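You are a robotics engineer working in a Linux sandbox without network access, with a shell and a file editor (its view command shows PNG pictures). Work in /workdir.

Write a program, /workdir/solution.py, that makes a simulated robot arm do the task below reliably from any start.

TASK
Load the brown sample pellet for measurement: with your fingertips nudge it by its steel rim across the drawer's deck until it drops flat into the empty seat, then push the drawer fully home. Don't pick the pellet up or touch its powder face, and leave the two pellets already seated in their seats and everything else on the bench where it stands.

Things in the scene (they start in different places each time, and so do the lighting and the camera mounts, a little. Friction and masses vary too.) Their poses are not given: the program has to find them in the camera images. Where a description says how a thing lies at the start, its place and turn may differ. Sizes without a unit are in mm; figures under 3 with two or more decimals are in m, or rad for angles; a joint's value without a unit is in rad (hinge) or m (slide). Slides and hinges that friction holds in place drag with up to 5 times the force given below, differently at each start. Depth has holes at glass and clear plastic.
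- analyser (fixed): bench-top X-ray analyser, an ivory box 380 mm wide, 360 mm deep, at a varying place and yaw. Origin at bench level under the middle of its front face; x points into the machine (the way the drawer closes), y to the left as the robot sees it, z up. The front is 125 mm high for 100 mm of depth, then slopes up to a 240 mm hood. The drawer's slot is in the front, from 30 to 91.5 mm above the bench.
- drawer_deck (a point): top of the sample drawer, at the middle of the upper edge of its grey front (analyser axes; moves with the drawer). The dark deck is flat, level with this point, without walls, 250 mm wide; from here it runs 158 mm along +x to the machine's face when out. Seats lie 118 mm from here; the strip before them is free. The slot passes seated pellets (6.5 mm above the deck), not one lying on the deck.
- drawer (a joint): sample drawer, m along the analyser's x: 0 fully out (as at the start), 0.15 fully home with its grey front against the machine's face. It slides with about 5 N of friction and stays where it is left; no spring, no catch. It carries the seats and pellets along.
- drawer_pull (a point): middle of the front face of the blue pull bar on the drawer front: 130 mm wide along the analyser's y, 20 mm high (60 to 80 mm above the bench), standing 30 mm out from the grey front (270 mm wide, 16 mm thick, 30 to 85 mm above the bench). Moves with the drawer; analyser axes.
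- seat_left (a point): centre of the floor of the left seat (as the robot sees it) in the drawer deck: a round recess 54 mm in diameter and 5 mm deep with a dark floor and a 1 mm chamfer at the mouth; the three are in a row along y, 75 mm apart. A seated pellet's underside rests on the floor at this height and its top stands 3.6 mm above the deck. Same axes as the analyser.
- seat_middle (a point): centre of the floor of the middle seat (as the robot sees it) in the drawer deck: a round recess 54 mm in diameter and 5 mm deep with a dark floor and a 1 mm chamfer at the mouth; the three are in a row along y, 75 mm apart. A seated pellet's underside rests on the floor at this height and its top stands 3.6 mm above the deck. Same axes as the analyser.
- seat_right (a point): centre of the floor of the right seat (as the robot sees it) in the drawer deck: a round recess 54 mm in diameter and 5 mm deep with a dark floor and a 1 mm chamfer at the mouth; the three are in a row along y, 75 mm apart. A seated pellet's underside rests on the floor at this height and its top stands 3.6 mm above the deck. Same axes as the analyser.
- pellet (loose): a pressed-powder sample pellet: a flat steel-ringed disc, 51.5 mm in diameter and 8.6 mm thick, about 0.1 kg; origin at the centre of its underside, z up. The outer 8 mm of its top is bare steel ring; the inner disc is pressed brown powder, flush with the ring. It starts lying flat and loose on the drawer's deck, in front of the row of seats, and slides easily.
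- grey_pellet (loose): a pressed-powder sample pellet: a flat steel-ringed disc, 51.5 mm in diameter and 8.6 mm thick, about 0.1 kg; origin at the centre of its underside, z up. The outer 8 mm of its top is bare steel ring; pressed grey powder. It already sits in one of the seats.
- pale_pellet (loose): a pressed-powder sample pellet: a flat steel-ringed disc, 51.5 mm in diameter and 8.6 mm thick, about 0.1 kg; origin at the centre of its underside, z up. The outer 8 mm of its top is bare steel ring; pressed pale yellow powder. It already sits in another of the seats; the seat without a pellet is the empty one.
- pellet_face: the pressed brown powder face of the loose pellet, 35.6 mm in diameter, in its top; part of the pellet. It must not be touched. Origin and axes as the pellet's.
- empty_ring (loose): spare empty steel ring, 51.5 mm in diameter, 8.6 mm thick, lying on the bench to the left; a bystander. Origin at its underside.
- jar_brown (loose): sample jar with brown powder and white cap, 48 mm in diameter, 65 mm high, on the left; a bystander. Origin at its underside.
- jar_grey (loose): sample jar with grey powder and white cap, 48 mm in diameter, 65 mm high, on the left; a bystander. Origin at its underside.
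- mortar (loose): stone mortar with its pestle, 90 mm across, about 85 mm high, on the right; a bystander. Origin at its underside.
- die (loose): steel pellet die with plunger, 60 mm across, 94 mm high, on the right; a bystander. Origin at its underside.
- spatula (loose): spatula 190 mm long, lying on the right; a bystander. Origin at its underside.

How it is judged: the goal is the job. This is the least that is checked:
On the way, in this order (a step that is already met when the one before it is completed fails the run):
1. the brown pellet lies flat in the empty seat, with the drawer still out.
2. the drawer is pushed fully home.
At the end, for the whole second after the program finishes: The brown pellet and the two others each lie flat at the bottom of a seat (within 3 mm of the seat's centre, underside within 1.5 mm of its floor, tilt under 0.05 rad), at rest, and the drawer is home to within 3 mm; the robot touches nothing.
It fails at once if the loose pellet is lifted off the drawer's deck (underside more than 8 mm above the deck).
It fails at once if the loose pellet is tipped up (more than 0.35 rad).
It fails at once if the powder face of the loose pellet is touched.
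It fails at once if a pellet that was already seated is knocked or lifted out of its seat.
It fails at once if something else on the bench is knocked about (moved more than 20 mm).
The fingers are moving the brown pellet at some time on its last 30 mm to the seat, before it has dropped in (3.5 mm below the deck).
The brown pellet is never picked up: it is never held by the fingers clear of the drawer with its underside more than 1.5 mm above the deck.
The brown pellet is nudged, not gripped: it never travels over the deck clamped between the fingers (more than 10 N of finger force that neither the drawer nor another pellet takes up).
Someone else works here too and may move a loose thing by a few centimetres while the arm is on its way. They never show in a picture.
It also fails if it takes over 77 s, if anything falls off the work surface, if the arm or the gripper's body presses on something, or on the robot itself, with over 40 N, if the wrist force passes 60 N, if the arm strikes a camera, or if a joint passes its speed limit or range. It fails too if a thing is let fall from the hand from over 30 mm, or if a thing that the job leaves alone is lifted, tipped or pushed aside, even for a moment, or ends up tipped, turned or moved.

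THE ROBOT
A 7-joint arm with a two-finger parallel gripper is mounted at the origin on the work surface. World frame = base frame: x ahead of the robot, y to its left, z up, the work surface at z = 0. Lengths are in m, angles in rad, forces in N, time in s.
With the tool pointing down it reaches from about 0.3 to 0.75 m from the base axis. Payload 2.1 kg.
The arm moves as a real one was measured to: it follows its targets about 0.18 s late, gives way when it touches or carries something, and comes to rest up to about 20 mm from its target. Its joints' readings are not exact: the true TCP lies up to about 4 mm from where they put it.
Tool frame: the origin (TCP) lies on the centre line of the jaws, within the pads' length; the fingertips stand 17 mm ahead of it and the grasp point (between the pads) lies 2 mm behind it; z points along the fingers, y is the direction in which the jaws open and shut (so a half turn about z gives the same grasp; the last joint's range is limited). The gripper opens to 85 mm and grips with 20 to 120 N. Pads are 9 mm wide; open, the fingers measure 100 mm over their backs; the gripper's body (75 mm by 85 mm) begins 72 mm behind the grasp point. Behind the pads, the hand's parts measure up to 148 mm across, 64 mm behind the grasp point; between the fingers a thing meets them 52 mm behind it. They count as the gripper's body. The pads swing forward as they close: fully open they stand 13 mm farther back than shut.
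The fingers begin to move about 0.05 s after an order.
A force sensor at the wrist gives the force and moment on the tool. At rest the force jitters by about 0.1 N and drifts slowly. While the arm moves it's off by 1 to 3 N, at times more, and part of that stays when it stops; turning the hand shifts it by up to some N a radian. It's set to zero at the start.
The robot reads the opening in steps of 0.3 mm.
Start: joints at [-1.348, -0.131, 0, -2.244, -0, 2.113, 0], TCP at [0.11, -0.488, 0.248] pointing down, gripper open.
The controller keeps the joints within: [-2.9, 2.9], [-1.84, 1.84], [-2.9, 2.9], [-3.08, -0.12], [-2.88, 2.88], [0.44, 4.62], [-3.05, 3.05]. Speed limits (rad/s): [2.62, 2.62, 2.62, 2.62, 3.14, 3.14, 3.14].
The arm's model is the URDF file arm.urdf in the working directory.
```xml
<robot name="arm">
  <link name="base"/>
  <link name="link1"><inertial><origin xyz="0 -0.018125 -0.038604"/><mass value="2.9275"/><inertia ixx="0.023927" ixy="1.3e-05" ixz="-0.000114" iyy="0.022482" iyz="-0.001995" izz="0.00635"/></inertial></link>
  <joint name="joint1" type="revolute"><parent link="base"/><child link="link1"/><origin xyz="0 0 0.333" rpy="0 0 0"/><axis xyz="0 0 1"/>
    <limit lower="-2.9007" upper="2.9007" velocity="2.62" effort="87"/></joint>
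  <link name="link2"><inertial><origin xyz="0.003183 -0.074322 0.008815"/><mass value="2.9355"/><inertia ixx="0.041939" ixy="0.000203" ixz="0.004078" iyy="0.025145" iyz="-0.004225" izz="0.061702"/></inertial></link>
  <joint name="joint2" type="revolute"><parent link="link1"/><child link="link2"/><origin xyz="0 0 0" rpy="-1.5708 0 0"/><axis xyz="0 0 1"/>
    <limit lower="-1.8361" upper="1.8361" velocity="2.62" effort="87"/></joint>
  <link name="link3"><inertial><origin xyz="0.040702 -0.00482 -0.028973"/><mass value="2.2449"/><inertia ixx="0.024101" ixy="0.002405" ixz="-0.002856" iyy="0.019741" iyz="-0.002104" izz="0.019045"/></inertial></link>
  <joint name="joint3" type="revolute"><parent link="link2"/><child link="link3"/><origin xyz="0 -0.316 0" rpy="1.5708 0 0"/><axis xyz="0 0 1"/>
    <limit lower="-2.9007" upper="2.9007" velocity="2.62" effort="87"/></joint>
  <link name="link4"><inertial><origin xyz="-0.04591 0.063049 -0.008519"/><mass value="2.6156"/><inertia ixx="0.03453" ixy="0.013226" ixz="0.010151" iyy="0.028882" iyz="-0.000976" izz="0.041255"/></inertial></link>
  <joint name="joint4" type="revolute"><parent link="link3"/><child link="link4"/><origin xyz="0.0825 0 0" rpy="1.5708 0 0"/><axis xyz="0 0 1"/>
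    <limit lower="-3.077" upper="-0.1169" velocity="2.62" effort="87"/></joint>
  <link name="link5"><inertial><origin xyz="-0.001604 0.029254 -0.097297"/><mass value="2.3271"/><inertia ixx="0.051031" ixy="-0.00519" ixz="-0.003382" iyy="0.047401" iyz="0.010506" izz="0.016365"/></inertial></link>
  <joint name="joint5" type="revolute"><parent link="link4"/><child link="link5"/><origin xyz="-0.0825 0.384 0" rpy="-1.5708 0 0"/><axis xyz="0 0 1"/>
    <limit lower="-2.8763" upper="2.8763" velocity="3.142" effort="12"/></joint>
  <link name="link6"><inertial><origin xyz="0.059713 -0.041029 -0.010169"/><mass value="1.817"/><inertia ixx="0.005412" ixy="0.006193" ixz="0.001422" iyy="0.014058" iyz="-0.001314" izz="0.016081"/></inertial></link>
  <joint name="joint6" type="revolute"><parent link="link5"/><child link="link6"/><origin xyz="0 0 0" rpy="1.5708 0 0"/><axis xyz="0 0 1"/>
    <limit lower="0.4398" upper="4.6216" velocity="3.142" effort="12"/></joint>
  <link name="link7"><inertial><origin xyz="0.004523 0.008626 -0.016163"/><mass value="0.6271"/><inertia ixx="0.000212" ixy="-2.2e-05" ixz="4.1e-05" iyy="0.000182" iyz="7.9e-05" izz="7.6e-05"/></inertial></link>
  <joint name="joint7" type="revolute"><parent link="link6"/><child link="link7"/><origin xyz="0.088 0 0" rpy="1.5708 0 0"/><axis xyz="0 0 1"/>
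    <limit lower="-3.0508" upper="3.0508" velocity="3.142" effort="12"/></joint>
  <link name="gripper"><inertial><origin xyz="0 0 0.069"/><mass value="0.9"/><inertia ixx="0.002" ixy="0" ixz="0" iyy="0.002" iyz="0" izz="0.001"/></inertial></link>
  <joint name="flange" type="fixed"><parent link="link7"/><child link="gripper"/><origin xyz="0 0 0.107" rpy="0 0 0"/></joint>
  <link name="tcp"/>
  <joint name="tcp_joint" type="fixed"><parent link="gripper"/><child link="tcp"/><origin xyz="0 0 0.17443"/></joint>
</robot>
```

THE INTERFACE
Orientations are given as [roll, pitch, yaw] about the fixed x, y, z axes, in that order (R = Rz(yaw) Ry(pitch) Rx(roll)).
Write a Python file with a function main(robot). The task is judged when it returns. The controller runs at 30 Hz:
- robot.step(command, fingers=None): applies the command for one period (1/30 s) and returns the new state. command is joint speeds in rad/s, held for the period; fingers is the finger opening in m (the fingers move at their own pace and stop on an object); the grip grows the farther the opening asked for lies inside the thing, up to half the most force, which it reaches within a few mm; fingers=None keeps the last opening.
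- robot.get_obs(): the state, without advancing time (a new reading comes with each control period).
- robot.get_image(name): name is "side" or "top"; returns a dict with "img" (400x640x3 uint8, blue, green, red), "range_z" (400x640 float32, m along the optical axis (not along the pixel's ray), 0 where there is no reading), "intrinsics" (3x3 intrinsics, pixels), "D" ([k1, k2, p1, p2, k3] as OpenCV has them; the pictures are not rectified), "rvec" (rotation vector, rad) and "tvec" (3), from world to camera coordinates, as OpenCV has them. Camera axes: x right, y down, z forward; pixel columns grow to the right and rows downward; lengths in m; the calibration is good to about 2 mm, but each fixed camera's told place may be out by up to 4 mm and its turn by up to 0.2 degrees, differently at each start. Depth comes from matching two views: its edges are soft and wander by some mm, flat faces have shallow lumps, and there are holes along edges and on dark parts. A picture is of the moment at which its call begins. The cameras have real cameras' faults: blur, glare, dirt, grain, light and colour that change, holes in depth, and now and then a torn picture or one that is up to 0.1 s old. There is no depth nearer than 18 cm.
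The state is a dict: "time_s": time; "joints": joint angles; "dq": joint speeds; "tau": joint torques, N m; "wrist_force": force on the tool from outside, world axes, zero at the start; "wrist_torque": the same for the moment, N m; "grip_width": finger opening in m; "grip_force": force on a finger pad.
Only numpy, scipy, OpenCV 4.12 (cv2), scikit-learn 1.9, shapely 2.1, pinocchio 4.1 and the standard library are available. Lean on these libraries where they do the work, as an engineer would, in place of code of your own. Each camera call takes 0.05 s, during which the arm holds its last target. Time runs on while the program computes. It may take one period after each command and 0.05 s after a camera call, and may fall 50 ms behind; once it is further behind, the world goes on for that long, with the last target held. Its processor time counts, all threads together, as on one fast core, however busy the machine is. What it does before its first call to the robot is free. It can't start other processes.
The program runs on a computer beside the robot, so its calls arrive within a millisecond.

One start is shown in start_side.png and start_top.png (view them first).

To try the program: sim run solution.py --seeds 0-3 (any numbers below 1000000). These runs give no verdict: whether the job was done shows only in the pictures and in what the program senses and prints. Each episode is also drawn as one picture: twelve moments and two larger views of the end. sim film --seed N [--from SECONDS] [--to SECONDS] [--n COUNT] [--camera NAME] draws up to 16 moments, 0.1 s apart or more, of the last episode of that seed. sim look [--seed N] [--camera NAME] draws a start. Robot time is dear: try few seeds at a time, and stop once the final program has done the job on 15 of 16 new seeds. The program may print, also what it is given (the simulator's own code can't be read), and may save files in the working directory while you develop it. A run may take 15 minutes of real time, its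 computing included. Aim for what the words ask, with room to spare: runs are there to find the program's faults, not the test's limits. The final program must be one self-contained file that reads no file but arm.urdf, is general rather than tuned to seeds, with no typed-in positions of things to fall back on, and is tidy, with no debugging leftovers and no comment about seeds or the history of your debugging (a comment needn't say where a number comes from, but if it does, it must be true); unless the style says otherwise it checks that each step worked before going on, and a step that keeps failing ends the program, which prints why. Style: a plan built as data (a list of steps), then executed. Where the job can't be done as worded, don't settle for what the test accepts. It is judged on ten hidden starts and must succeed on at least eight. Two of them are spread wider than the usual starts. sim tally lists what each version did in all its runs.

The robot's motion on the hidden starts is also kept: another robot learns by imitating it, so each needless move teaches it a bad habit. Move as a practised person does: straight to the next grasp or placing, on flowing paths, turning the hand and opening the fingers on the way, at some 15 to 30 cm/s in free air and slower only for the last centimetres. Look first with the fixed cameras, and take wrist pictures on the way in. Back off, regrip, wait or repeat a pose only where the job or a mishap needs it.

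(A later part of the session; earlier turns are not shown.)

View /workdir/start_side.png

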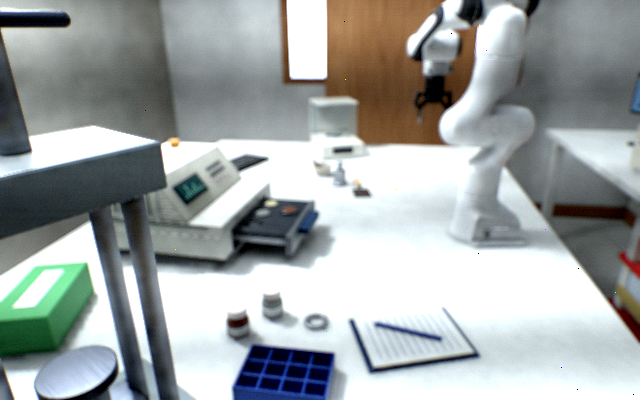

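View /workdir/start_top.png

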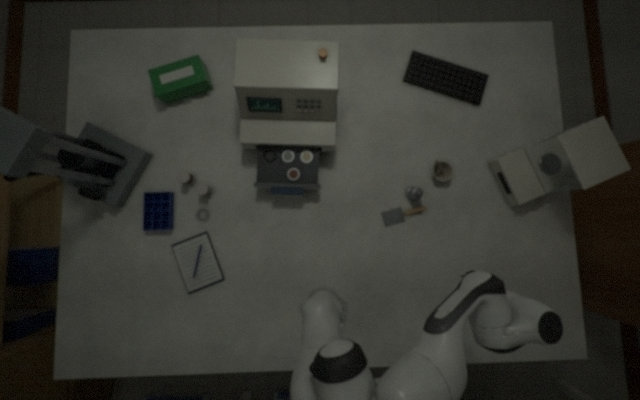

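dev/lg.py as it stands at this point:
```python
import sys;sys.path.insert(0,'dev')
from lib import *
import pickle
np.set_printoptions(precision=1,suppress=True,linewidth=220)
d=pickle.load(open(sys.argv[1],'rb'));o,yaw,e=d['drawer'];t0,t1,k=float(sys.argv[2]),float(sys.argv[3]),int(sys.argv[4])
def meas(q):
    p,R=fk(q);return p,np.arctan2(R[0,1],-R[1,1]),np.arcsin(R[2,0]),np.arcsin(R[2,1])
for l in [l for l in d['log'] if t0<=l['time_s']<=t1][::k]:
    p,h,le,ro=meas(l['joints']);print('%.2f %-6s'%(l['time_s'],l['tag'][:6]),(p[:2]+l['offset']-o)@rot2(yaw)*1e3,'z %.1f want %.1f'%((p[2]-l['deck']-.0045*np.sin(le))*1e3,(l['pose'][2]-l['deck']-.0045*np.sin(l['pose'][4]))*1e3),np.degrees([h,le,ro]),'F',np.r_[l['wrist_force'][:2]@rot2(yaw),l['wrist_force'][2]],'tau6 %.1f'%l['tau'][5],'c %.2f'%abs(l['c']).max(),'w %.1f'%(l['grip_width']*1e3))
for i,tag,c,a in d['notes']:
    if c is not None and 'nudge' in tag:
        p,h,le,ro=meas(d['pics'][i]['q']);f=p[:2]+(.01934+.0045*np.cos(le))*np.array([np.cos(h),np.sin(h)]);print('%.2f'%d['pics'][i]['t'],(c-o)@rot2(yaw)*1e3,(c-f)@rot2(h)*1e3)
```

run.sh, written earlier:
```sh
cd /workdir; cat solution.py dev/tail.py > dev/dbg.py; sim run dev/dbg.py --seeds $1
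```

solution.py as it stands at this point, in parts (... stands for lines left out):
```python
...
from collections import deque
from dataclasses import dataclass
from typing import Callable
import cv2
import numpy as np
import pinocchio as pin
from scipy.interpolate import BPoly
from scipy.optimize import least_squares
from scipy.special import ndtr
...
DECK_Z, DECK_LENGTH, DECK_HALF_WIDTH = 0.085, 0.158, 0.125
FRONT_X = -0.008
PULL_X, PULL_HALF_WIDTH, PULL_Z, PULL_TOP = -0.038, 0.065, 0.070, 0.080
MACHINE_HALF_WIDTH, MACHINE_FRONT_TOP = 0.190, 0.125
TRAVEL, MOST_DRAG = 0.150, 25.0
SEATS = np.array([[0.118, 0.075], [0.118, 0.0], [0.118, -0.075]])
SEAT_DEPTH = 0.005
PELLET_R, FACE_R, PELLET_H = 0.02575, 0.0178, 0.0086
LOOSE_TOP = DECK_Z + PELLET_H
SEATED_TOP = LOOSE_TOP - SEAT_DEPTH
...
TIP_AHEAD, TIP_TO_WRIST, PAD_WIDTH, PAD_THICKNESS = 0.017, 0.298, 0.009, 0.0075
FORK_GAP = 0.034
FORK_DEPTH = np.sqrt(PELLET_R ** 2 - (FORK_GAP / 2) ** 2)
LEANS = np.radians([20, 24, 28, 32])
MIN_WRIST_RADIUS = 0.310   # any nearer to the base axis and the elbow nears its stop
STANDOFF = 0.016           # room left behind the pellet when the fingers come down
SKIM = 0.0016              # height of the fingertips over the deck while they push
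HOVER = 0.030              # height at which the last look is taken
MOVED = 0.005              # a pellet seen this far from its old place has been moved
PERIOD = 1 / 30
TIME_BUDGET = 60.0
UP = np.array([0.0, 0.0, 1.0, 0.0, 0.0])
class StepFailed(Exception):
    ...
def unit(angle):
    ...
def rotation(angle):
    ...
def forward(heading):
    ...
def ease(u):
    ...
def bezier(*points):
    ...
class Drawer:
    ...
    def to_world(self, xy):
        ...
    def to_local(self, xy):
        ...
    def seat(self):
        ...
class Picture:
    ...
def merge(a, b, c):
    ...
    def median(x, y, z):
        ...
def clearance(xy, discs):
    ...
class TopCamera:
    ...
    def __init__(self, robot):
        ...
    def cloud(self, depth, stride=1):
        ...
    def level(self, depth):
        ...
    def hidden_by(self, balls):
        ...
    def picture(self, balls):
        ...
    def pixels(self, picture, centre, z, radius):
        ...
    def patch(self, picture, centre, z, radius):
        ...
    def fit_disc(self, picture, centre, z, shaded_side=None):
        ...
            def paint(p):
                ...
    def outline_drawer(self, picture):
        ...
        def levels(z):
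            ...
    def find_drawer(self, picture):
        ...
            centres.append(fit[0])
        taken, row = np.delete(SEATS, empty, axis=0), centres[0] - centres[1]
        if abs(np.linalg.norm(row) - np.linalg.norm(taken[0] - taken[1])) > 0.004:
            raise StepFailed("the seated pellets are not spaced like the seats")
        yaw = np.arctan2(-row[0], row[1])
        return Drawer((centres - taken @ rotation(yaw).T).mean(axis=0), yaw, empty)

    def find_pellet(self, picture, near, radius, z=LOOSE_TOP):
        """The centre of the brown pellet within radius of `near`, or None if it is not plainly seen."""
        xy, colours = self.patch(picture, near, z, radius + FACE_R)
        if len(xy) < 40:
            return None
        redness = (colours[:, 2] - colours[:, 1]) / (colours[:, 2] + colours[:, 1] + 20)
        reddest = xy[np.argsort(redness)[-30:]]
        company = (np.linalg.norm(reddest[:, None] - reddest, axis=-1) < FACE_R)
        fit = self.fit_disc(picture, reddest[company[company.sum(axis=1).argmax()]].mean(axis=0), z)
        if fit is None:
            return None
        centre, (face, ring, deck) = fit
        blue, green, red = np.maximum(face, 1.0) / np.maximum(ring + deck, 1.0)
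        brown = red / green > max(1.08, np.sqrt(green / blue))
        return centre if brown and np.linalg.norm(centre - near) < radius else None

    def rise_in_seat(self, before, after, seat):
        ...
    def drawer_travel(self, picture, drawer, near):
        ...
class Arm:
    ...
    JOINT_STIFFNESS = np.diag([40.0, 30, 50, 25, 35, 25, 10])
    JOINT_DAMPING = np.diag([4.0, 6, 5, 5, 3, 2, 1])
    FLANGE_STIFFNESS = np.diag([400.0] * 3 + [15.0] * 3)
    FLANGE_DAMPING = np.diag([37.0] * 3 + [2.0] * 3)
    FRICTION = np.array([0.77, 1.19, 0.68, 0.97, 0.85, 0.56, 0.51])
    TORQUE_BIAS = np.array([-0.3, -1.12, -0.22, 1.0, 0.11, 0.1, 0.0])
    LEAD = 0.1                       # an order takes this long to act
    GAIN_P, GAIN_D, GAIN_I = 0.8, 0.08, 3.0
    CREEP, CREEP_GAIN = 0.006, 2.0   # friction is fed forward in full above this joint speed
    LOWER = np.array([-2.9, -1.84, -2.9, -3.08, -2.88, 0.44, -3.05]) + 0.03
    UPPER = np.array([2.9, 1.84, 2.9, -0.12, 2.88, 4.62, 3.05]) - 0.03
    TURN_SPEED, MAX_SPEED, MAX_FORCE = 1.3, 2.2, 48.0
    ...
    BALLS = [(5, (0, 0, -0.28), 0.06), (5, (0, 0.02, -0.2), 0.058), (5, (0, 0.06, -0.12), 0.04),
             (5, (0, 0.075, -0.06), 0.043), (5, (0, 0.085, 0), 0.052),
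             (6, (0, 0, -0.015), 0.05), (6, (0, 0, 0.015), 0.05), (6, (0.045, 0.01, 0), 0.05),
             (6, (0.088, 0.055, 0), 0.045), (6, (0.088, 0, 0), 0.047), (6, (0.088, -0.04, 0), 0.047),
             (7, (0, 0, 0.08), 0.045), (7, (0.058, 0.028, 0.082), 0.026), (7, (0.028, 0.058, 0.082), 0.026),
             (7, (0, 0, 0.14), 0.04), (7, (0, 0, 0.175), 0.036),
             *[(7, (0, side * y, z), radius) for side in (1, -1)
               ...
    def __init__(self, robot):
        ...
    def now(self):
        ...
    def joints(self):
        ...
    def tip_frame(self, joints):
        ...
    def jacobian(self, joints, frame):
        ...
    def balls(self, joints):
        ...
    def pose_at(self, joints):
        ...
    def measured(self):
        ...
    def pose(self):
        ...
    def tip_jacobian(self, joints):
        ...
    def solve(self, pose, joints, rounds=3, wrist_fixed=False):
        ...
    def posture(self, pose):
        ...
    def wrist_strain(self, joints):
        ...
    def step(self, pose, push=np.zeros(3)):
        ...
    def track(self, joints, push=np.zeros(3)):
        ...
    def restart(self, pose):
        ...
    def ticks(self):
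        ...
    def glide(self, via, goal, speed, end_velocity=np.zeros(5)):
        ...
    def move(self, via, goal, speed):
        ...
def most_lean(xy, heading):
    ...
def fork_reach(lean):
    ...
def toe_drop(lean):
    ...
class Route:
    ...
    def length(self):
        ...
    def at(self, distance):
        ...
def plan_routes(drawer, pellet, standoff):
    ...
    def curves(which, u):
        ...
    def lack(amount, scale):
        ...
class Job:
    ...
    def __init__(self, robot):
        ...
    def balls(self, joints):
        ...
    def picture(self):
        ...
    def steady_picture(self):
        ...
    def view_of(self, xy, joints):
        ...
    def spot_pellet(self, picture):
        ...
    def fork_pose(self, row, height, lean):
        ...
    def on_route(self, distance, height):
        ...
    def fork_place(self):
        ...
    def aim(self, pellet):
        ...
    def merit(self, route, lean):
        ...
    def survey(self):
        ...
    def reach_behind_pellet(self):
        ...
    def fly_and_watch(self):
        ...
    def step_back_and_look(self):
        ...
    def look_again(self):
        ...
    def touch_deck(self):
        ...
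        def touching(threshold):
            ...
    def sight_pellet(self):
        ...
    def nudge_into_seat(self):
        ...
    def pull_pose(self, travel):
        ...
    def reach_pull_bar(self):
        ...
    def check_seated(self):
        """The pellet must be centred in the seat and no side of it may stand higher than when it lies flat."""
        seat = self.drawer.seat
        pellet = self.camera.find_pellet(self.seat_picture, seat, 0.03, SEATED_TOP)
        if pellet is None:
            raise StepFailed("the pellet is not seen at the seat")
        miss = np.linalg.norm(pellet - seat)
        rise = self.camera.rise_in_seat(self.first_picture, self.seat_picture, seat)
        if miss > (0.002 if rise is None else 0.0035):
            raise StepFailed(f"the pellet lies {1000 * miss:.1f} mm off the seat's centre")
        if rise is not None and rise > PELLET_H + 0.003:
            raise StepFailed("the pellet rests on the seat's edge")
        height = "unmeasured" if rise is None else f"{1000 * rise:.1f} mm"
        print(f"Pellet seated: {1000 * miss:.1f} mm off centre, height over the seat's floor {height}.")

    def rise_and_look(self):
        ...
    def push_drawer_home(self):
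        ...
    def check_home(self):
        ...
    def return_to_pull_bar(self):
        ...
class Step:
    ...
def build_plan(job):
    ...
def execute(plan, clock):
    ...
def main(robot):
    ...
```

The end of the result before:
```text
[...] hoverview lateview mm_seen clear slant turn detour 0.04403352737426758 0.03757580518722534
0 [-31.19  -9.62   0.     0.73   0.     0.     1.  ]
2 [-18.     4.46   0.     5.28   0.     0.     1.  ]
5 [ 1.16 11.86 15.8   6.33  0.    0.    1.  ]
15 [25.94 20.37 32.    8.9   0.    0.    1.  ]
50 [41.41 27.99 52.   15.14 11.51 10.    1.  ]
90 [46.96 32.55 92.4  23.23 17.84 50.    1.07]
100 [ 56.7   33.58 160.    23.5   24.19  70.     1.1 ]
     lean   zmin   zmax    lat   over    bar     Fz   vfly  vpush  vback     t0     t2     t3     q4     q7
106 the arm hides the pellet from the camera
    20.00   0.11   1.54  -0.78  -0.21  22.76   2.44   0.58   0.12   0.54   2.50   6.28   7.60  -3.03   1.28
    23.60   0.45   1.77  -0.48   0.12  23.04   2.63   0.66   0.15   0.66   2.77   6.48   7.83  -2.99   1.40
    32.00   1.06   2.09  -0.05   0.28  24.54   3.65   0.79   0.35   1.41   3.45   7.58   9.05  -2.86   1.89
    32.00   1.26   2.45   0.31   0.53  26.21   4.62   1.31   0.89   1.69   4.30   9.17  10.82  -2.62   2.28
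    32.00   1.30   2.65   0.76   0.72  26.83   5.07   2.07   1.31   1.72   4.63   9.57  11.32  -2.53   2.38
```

```bash
cd /workdir; sim run solution.py --seeds 100,105,27,21 | grep -v drawn
```

```text
seed 100: ran (14.41 s, 0.17 s of it while the program computed)
  peaks (forces smoothed over 0.04 s; joint_speed as a share of its limit): {'wrist_N': 21.45, 'joint_speed': 0.59}
  printed:
    Pellet seated: 0.4 mm off centre, height over the seat's floor 9.6 mm.
    Drawer stopped after 151 mm; it dragged with 9 N.
    The pellet is seated and the drawer is home.
seed 105: ran (14.07 s, 0.12 s of it while the program computed)
  peaks (forces smoothed over 0.04 s; joint_speed as a share of its limit): {'wrist_N': 25.37, 'joint_speed': 0.35}
  printed:
    Pellet seated: 0.9 mm off centre, height over the seat's floor 10.3 mm.
    Drawer stopped after 151 mm; it dragged with 14 N.
    The pellet is seated and the drawer is home.
seed 27: ran (12.68 s, 0.18 s of it while the program computed)
  peaks (forces smoothed over 0.04 s; joint_speed as a share of its limit): {'wrist_N': 23.82, 'joint_speed': 0.28}
  printed:
    Pellet seated: 3.3 mm off centre, height over the seat's floor 9.1 mm.
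    Drawer stopped after 151 mm; it dragged with 14 N.
    The pellet is seated and the drawer is home.
seed 21: ran (13.54 s, 0.17 s of it while the program computed)
  peaks (forces smoothed over 0.04 s; joint_speed as a share of its limit): {'wrist_N': 24.35, 'joint_speed': 0.44}
  printed:
    Pellet seated: 0.4 mm off centre, height over the seat's floor 8.3 mm.
    Drawer stopped after 152 mm; it dragged with 14 N.
    The pellet is seated and the drawer is home.
4 run
```

```bash
cd /workdir; python3 - <<'E'
s=open('solution.py').read()
def rep(a,b,n=1):
    global s
    assert s.count(a)==1,a
    s=s.replace(a,b)
rep("radius, z=LOOSE_TOP):","radius, z=LOOSE_TOP, shaded_side=None):")
rep("""        company = (np.linalg.norm(reddest[:, None] - reddest, axis=-1) < FACE_R)
        fit = self.fit_disc(picture, reddest[company[company.sum(axis=1).argmax()]].mean(axis=0), z)
""","""        neighbours = np.linalg.norm(reddest[:, None] - reddest, axis=-1) < FACE_R
        cluster = reddest[neighbours[neighbours.sum(axis=1).argmax()]]
        fit = self.fit_disc(picture, cluster.mean(axis=0), z, shaded_side)
""")
rep("seat, 0.03, SEATED_TOP)","seat, 0.03, SEATED_TOP, self.drawer.yaw)")
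open('solution.py','w').write(s)
E
bash dev/run.sh 27 | tee data/o.txt; python3 dev/lg.py $(grep -o 'data/run.*pkl' data/o.txt) 6.2 7.4 2; awk 'length>120' solution.py
```

```text
seed 27: ran (12.68 s, 0.18 s of it while the program computed)
  peaks (forces smoothed over 0.04 s; joint_speed as a share of its limit): {'wrist_N': 23.83, 'joint_speed': 0.28}
  printed:
       edge -1.4
     0.38 find the drawe off [0. 0.] deck 85.0 pellet [45.9 29.8] rel seat [-85.1  -0. ]
        [ 455.2 -118.2] yaw -4 empty 0 [28.4 28.4] lean 20
     3.25 reach behind t off [0. 0.] deck 85.0 pellet [46.  29.9] rel seat [-85.   0.]
     4.32 touch the deck off [0. 0.] deck 85.0 
     6.82 nudge the pell off [-0.1  4. ] deck 85.0 pellet [106.   66.4] rel seat [-14.7  -0.9]
     8.20 reach the pull off [-0.1  4. ] deck 85.0 
       rise 9.6
    Pellet seated: 2.7 mm off centre, height over the seat's floor 9.6 mm.
     8.20 confirm that t off [-0.1  4. ] deck 85.0 pellet [120.7  75.3] rel seat [ 2.4 -1.2]
    Drawer stopped after 151 mm; it dragged with 14 N.
    11.23 push the drawe off [-0.1  4. ] deck 85.0 
       edge 147.1
    11.38 confirm that t off [-0.1  4. ] deck 85.0 
    data/run_36696548.pkl
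seed 27 drawn, picture: /workdir/pics/film_50_27.png
1 run
6.22 nudge  [88.5 56. ] z 1.5 want 1.6 [28.4 20.   0.1] F [-2.6  3.4  0.6] tau6 2.1 c 0.16 w 33.9
6.28 nudge  [90.  56.9] z 1.5 want 1.6 [28.4 20.   0.1] F [-2.9  3.4  1.1] tau6 2.2 c 0.10 w 33.9
6.35 nudge  [91.4 57.8] z 1.5 want 1.6 [28.4 20.   0.1] F [-2.5  3.6  0.8] tau6 2.1 c 0.04 w 33.9
6.42 nudge  [92.9 58.9] z 1.6 want 1.6 [28.4 20.   0.1] F [-2.6  3.8  0.6] tau6 2.1 c 0.04 w 33.9
6.48 nudge  [94.2 60. ] z 1.6 want 1.6 [28.4 20.   0. ] F [-2.4  3.5  0.7] tau6 2.2 c 0.05 w 33.9
6.55 nudge  [95.5 60.8] z 1.5 want 1.6 [28.4 20.   0. ] F [-3.   4.2  0.4] tau6 2.2 c 0.04 w 33.9
6.62 nudge  [96.5 61.6] z 1.4 want 1.6 [28.4 20.   0. ] F [-2.8  4.   0.5] tau6 2.3 c 0.04 w 33.9
6.68 nudge  [97.5 62. ] z 1.3 want 1.6 [28.4 20.   0. ] F [-2.8  3.6  0.3] tau6 2.2 c 0.03 w 33.9
6.75 nudge  [98.5 62.5] z 1.3 want 1.6 [28.4 20.   0. ] F [-2.9  3.2  0.4] tau6 2.1 c 0.03 w 33.9
6.82 nudge  [99.3 63. ] z 1.3 want 1.6 [28.4 20.   0. ] F [-2.7  3.5  0.4] tau6 2.1 c 0.08 w 33.9
6.88 reach  [100.   63.4] z 1.4 want 2.3 [28.4 20.   0. ] F [-2.5  3.5  0.6] tau6 2.2 c 0.83 w 33.9
6.95 reach  [99.9 63.4] z 1.8 want 4.7 [28.3 20.   0. ] F [-1.4  4.4  0.3] tau6 3.3 c 0.58 w 33.9
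7.02 reach  [97.8 62.5] z 3.6 want 8.4 [27.8 19.9 -0. ] F [-2.1  3.8 -0.7] tau6 3.5 c 0.63 w 33.9
7.08 reach  [93.7 60.1] z 7.3 want 12.9 [26.8 19.9  0. ] F [-1.7  3.6  0.3] tau6 3.5 c 0.66 w 33.9
7.15 reach  [87.3 56.5] z 12.5 want 17.3 [25.4 19.8  0.3] F [-1.5  3.4  1.4] tau6 3.3 c 0.73 w 33.9
7.22 reach  [78.3 52.5] z 17.9 want 21.4 [23.8 19.8  0.4] F [-2.   3.2  1.2] tau6 3.3 c 0.84 w 33.9
7.28 reach  [66.7 48.3] z 22.6 want 24.8 [22.  19.6  0.5] F [-1.8  4.   1.2] tau6 3.3 c 0.86 w 33.9
7.35 reach  [53.7 43.7] z 26.4 want 27.5 [19.9 19.4  0.6] F [-0.4  3.8  1.4] tau6 3.4 c 0.82 w 33.9
4.85 [47.9 33.6] [2.8 2.4]
5.03 [55.8 40.2] [2.  3.6]
5.22 [64.5 45.7] [1.6 3.9]
5.40 [73.5 48.2] [1.6 4. ]
5.58 [83.4 53.7] [1.5 4. ]
5.77 [93.3 59.1] [1.9 3.7]
5.95 [100.9  63.2] [2.1 3.5]
6.13 [106.   66.4] [1.1 3.3]
```

```bash
cd /workdir; sim run solution.py --seeds 200-207 | grep -v 'printed:'
```

```text
seed 200: ran (15.29 s, 0.19 s of it while the program computed)
  peaks (forces smoothed over 0.04 s; joint_speed as a share of its limit): {'wrist_N': 24.81, 'joint_speed': 0.54}
    Pellet seated: 0.9 mm off centre, height over the seat's floor 8.6 mm.
    Drawer stopped after 150 mm; it dragged with 12 N.
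    The pellet is seated and the drawer is home.
seed 201: ran (14.54 s, 0.17 s of it while the program computed)
  peaks (forces smoothed over 0.04 s; joint_speed as a share of its limit): {'wrist_N': 26.33, 'joint_speed': 0.4}
    Pellet seated: 1.3 mm off centre, height over the seat's floor 9.4 mm.
    Drawer stopped after 152 mm; it dragged with 14 N.
    The pellet is seated and the drawer is home.
seed 202: ran (12.97 s, 0.18 s of it while the program computed)
  peaks (forces smoothed over 0.04 s; joint_speed as a share of its limit): {'wrist_N': 20.49, 'joint_speed': 0.51}
    Pellet seated: 2.9 mm off centre, height over the seat's floor 8.0 mm.
    Drawer stopped after 152 mm; it dragged with 10 N.
    The pellet is seated and the drawer is home.
seed 203: ran (14.9 s, 0.18 s of it while the program computed)
  peaks (forces smoothed over 0.04 s; joint_speed as a share of its limit): {'wrist_N': 21.21, 'joint_speed': 0.31}
    Pellet seated: 1.1 mm off centre, height over the seat's floor 8.0 mm.
    Drawer stopped after 153 mm; it dragged with 8 N.
    The pellet is seated and the drawer is home.
seed 204: ran (13.72 s, 0.17 s of it while the program computed)
  peaks (forces smoothed over 0.04 s; joint_speed as a share of its limit): {'wrist_N': 21.93, 'joint_speed': 0.53}
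    Pellet seated: 1.1 mm off centre, height over the seat's floor 9.0 mm.
    Drawer stopped after 150 mm; it dragged with 11 N.
    The pellet is seated and the drawer is home.
seed 205: ran (12.66 s, 0.19 s of it while the program computed)
  peaks (forces smoothed over 0.04 s; joint_speed as a share of its limit): {'wrist_N': 20.4, 'joint_speed': 0.33}
    Pellet seated: 2.1 mm off centre, height over the seat's floor 8.8 mm.
    Drawer stopped after 150 mm; it dragged with 9 N.
    The pellet is seated and the drawer is home.
seed 206: ran (14.16 s, 0.17 s of it while the program computed)
  peaks (forces smoothed over 0.04 s; joint_speed as a share of its limit): {'wrist_N': 24.58, 'joint_speed': 0.53}
    Pellet seated: 0.6 mm off centre, height over the seat's floor 7.8 mm.
    Drawer stopped after 153 mm; it dragged with 14 N.
    The pellet is seated and the drawer is home.
seed 207: ran (14.72 s, 0.19 s of it while the program computed)
  peaks (forces smoothed over 0.04 s; joint_speed as a share of its limit): {'wrist_N': 18.39, 'joint_speed': 0.34}
    Pellet seated: 1.4 mm off centre, height over the seat's floor 8.4 mm.
    Drawer stopped after 151 mm; it dragged with 7 N.
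    The pellet is seated and the drawer is home.
seed 200 drawn, picture: /workdir/pics/film_58_200.png
seed 201 drawn, picture: /workdir/pics/film_58_201.png
seed 202 drawn, picture: /workdir/pics/film_58_202.png
seed 203 drawn, picture: /workdir/pics/film_58_203.png
seed 204 drawn, picture: /workdir/pics/film_58_204.png
seed 205 drawn, picture: /workdir/pics/film_58_205.png
seed 206 drawn, picture: /workdir/pics/film_58_206.png
seed 207 drawn, picture: /workdir/pics/film_58_207.png
8 run
```

```bash
cd /workdir; sim run solution.py --seeds 208-215 | grep -v 'printed:'; sim film --seed 202 --from 4 --to 10.5 --n 12 --camera top; sim tally solution.py
```

```text
seed 208: ran (13.43 s, 0.18 s of it while the program computed)
  peaks (forces smoothed over 0.04 s; joint_speed as a share of its limit): {'wrist_N': 19.39, 'joint_speed': 0.37}
    Pellet seated: 1.7 mm off centre, height over the seat's floor 8.0 mm.
    Drawer stopped after 151 mm; it dragged with 8 N.
    The pellet is seated and the drawer is home.
seed 209: ran (13.85 s, 0.18 s of it while the program computed)
  peaks (forces smoothed over 0.04 s; joint_speed as a share of its limit): {'wrist_N': 20.66, 'joint_speed': 0.28}
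    Pellet seated: 1.8 mm off centre, height over the seat's floor 9.1 mm.
    Drawer stopped after 151 mm; it dragged with 9 N.
    The pellet is seated and the drawer is home.
seed 210: ran (12.88 s, 0.2 s of it while the program computed)
  peaks (forces smoothed over 0.04 s; joint_speed as a share of its limit): {'wrist_N': 18.36, 'joint_speed': 0.35}
    Pellet seated: 1.9 mm off centre, height over the seat's floor 8.9 mm.
    Drawer stopped after 149 mm; it dragged with 9 N.
    The pellet is seated and the drawer is home.
seed 211: ran (12.58 s, 0.18 s of it while the program computed)
  peaks (forces smoothed over 0.04 s; joint_speed as a share of its limit): {'wrist_N': 24.08, 'joint_speed': 0.31}
    Pellet seated: 1.7 mm off centre, height over the seat's floor 8.4 mm.
    Drawer stopped after 151 mm; it dragged with 13 N.
    The pellet is seated and the drawer is home.
seed 212: ran (12.94 s, 0.17 s of it while the program computed)
  peaks (forces smoothed over 0.04 s; joint_speed as a share of its limit): {'wrist_N': 24.37, 'joint_speed': 0.28}
    Pellet seated: 1.9 mm off centre, height over the seat's floor 8.4 mm.
    Drawer stopped after 151 mm; it dragged with 14 N.
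    The pellet is seated and the drawer is home.
seed 213: ran (13.59 s, 0.17 s of it while the program computed)
  peaks (forces smoothed over 0.04 s; joint_speed as a share of its limit): {'wrist_N': 25.05, 'joint_speed': 0.52}
    Pellet seated: 1.5 mm off centre, height over the seat's floor 7.8 mm.
    Drawer stopped after 149 mm; it dragged with 15 N.
    The pellet is seated and the drawer is home.
seed 214: ran (13.83 s, 0.18 s of it while the program computed)
  peaks (forces smoothed over 0.04 s; joint_speed as a share of its limit): {'wrist_N': 19.32, 'joint_speed': 0.53}
    Pellet seated: 0.7 mm off centre, height over the seat's floor 10.0 mm.
    Drawer stopped after 152 mm; it dragged with 6 N.
    The pellet is seated and the drawer is home.
seed 215: ran (13.59 s, 0.17 s of it while the program computed)
  peaks (forces smoothed over 0.04 s; joint_speed as a share of its limit): {'wrist_N': 23.49, 'joint_speed': 0.53}
    Pellet seated: 2.4 mm off centre, height over the seat's floor 8.7 mm.
    Drawer stopped after 149 mm; it dragged with 13 N.
    The pellet is seated and the drawer is home.
seed 208 drawn, picture: /workdir/pics/film_66_208.png
seed 209 drawn, picture: /workdir/pics/film_66_209.png
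seed 210 drawn, picture: /workdir/pics/film_66_210.png
seed 211 drawn, picture: /workdir/pics/film_66_211.png
seed 212 drawn, picture: /workdir/pics/film_66_212.png
seed 213 drawn, picture: /workdir/pics/film_66_213.png
seed 214 drawn, picture: /workdir/pics/film_66_214.png
seed 215 drawn, picture: /workdir/pics/film_66_215.png
8 run
picture: /workdir/pics/part_1_202.png
versions 1-3: 8 runs
version 4, dev/dbg.py: 4 runs, on seeds 0,2-4; peak wrist force 26 N, highest fall 0 mm, largest shift of a thing to be left alone 0 mm
version 5, dev/dbg.py: 6 runs, on seeds 5-10; peak wrist force 24 N, highest fall 0 mm, largest shift of a thing to be left alone 0 mm
version 6, dev/dbg.py: 1 runs, on seeds 7; peak wrist force 21 N, highest fall 0 mm, largest shift of a thing to be left alone 0 mm
version 7, dev/dbg.py: 1 runs, on seeds 6; peak wrist force 21 N, highest fall 0 mm, largest shift of a thing to be left alone 0 mm
version 8, dev/dbg.py: 1 runs, on seeds 9; peak wrist force 5 N, highest fall 0 mm, largest shift of a thing to be left alone 0 mm
version 9, dev/dbg.py: 1 runs, on seeds 9; peak wrist force 24 N, highest fall 0 mm, largest shift of a thing to be left alone 0 mm
version 10, dev/dbg.py: 1 runs, on seeds 6; peak wrist force 24 N, highest fall 0 mm, largest shift of a thing to be left alone 0 mm
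version 11, solution.py: 8 runs, on seeds 100-107; peak wrist force 26 N, highest fall 0 mm, largest shift of a thing to be left alone 0 mm
version 12, dev/cap.py: 14 runs, on seeds 20-31,100,105; peak wrist force 0 N, highest fall 0 mm, largest shift of a thing to be left alone 0 mm
version 13, solution.py: 4 runs, on seeds 21,27,100,105; peak wrist force 25 N, highest fall 0 mm, largest shift of a thing to be left alone 0 mm
version 14, dev/dbg.py: 1 runs, on seeds 27; peak wrist force 24 N, highest fall 0 mm, largest shift of a thing to be left alone 0 mm
version 15, solution.py as it stands: 16 runs, on seeds 200-215; peak wrist force 26 N, highest fall 0 mm, largest shift of a thing to be left alone 0 mm
```

View /workdir/pics/part_1_202.png

View /workdir/pics/film_66_214.png

```bash
cd /workdir; grep -n -i -E 'seed|debug|pickle|open\(' solution.py; python3 - <<'E'
import re;s=open('/workdir/solution.py').read()
print([n for n in set(re.findall(r'\b[A-Z][A-Z_]{2,}\b',s))|set(re.findall(r'def (\w+)',s)) if len(re.findall(r'\b'+n+r'\b',s))==1])
E
```

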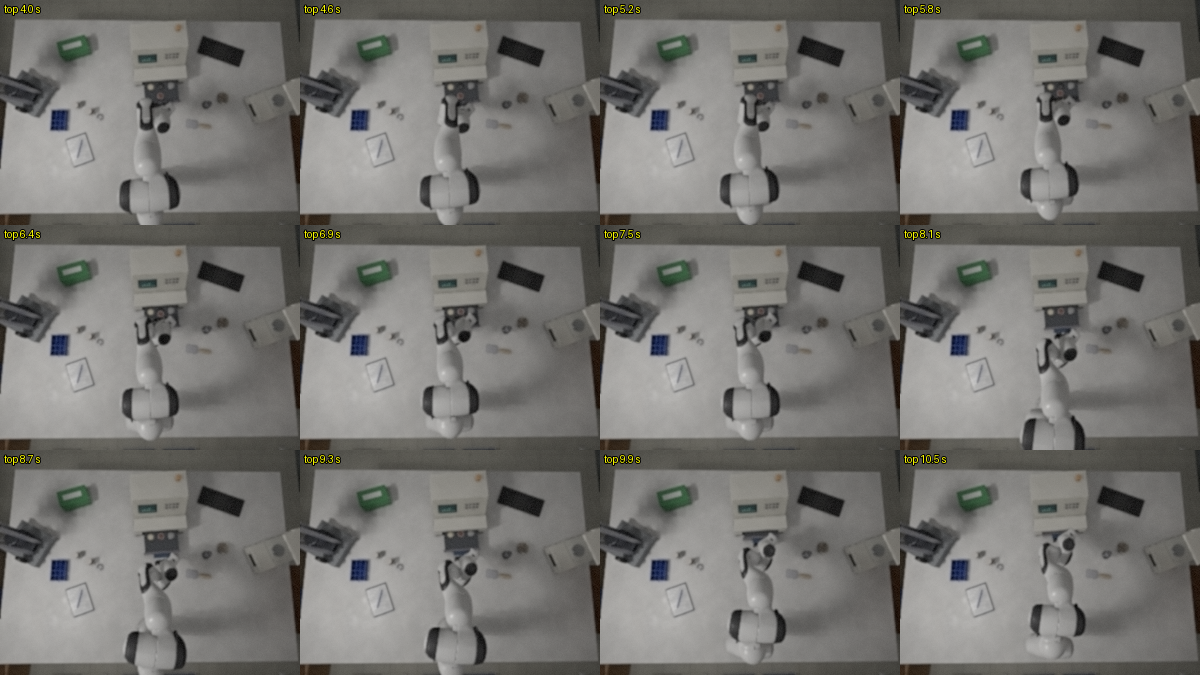

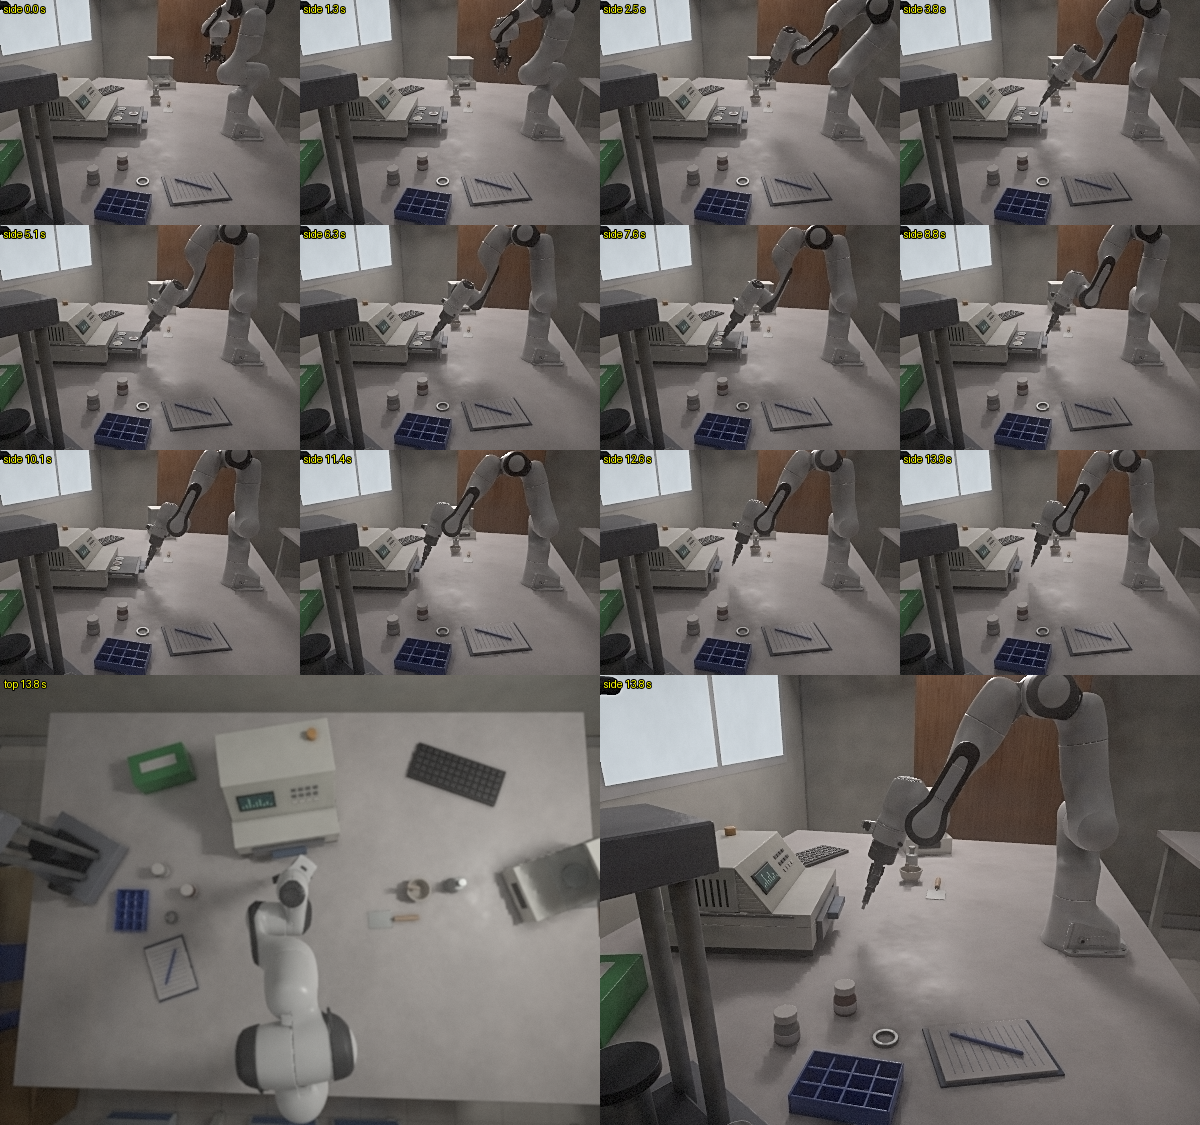

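```text
['TM_CCORR', 'main', 'LOCAL_WORLD_ALIGNED']
```

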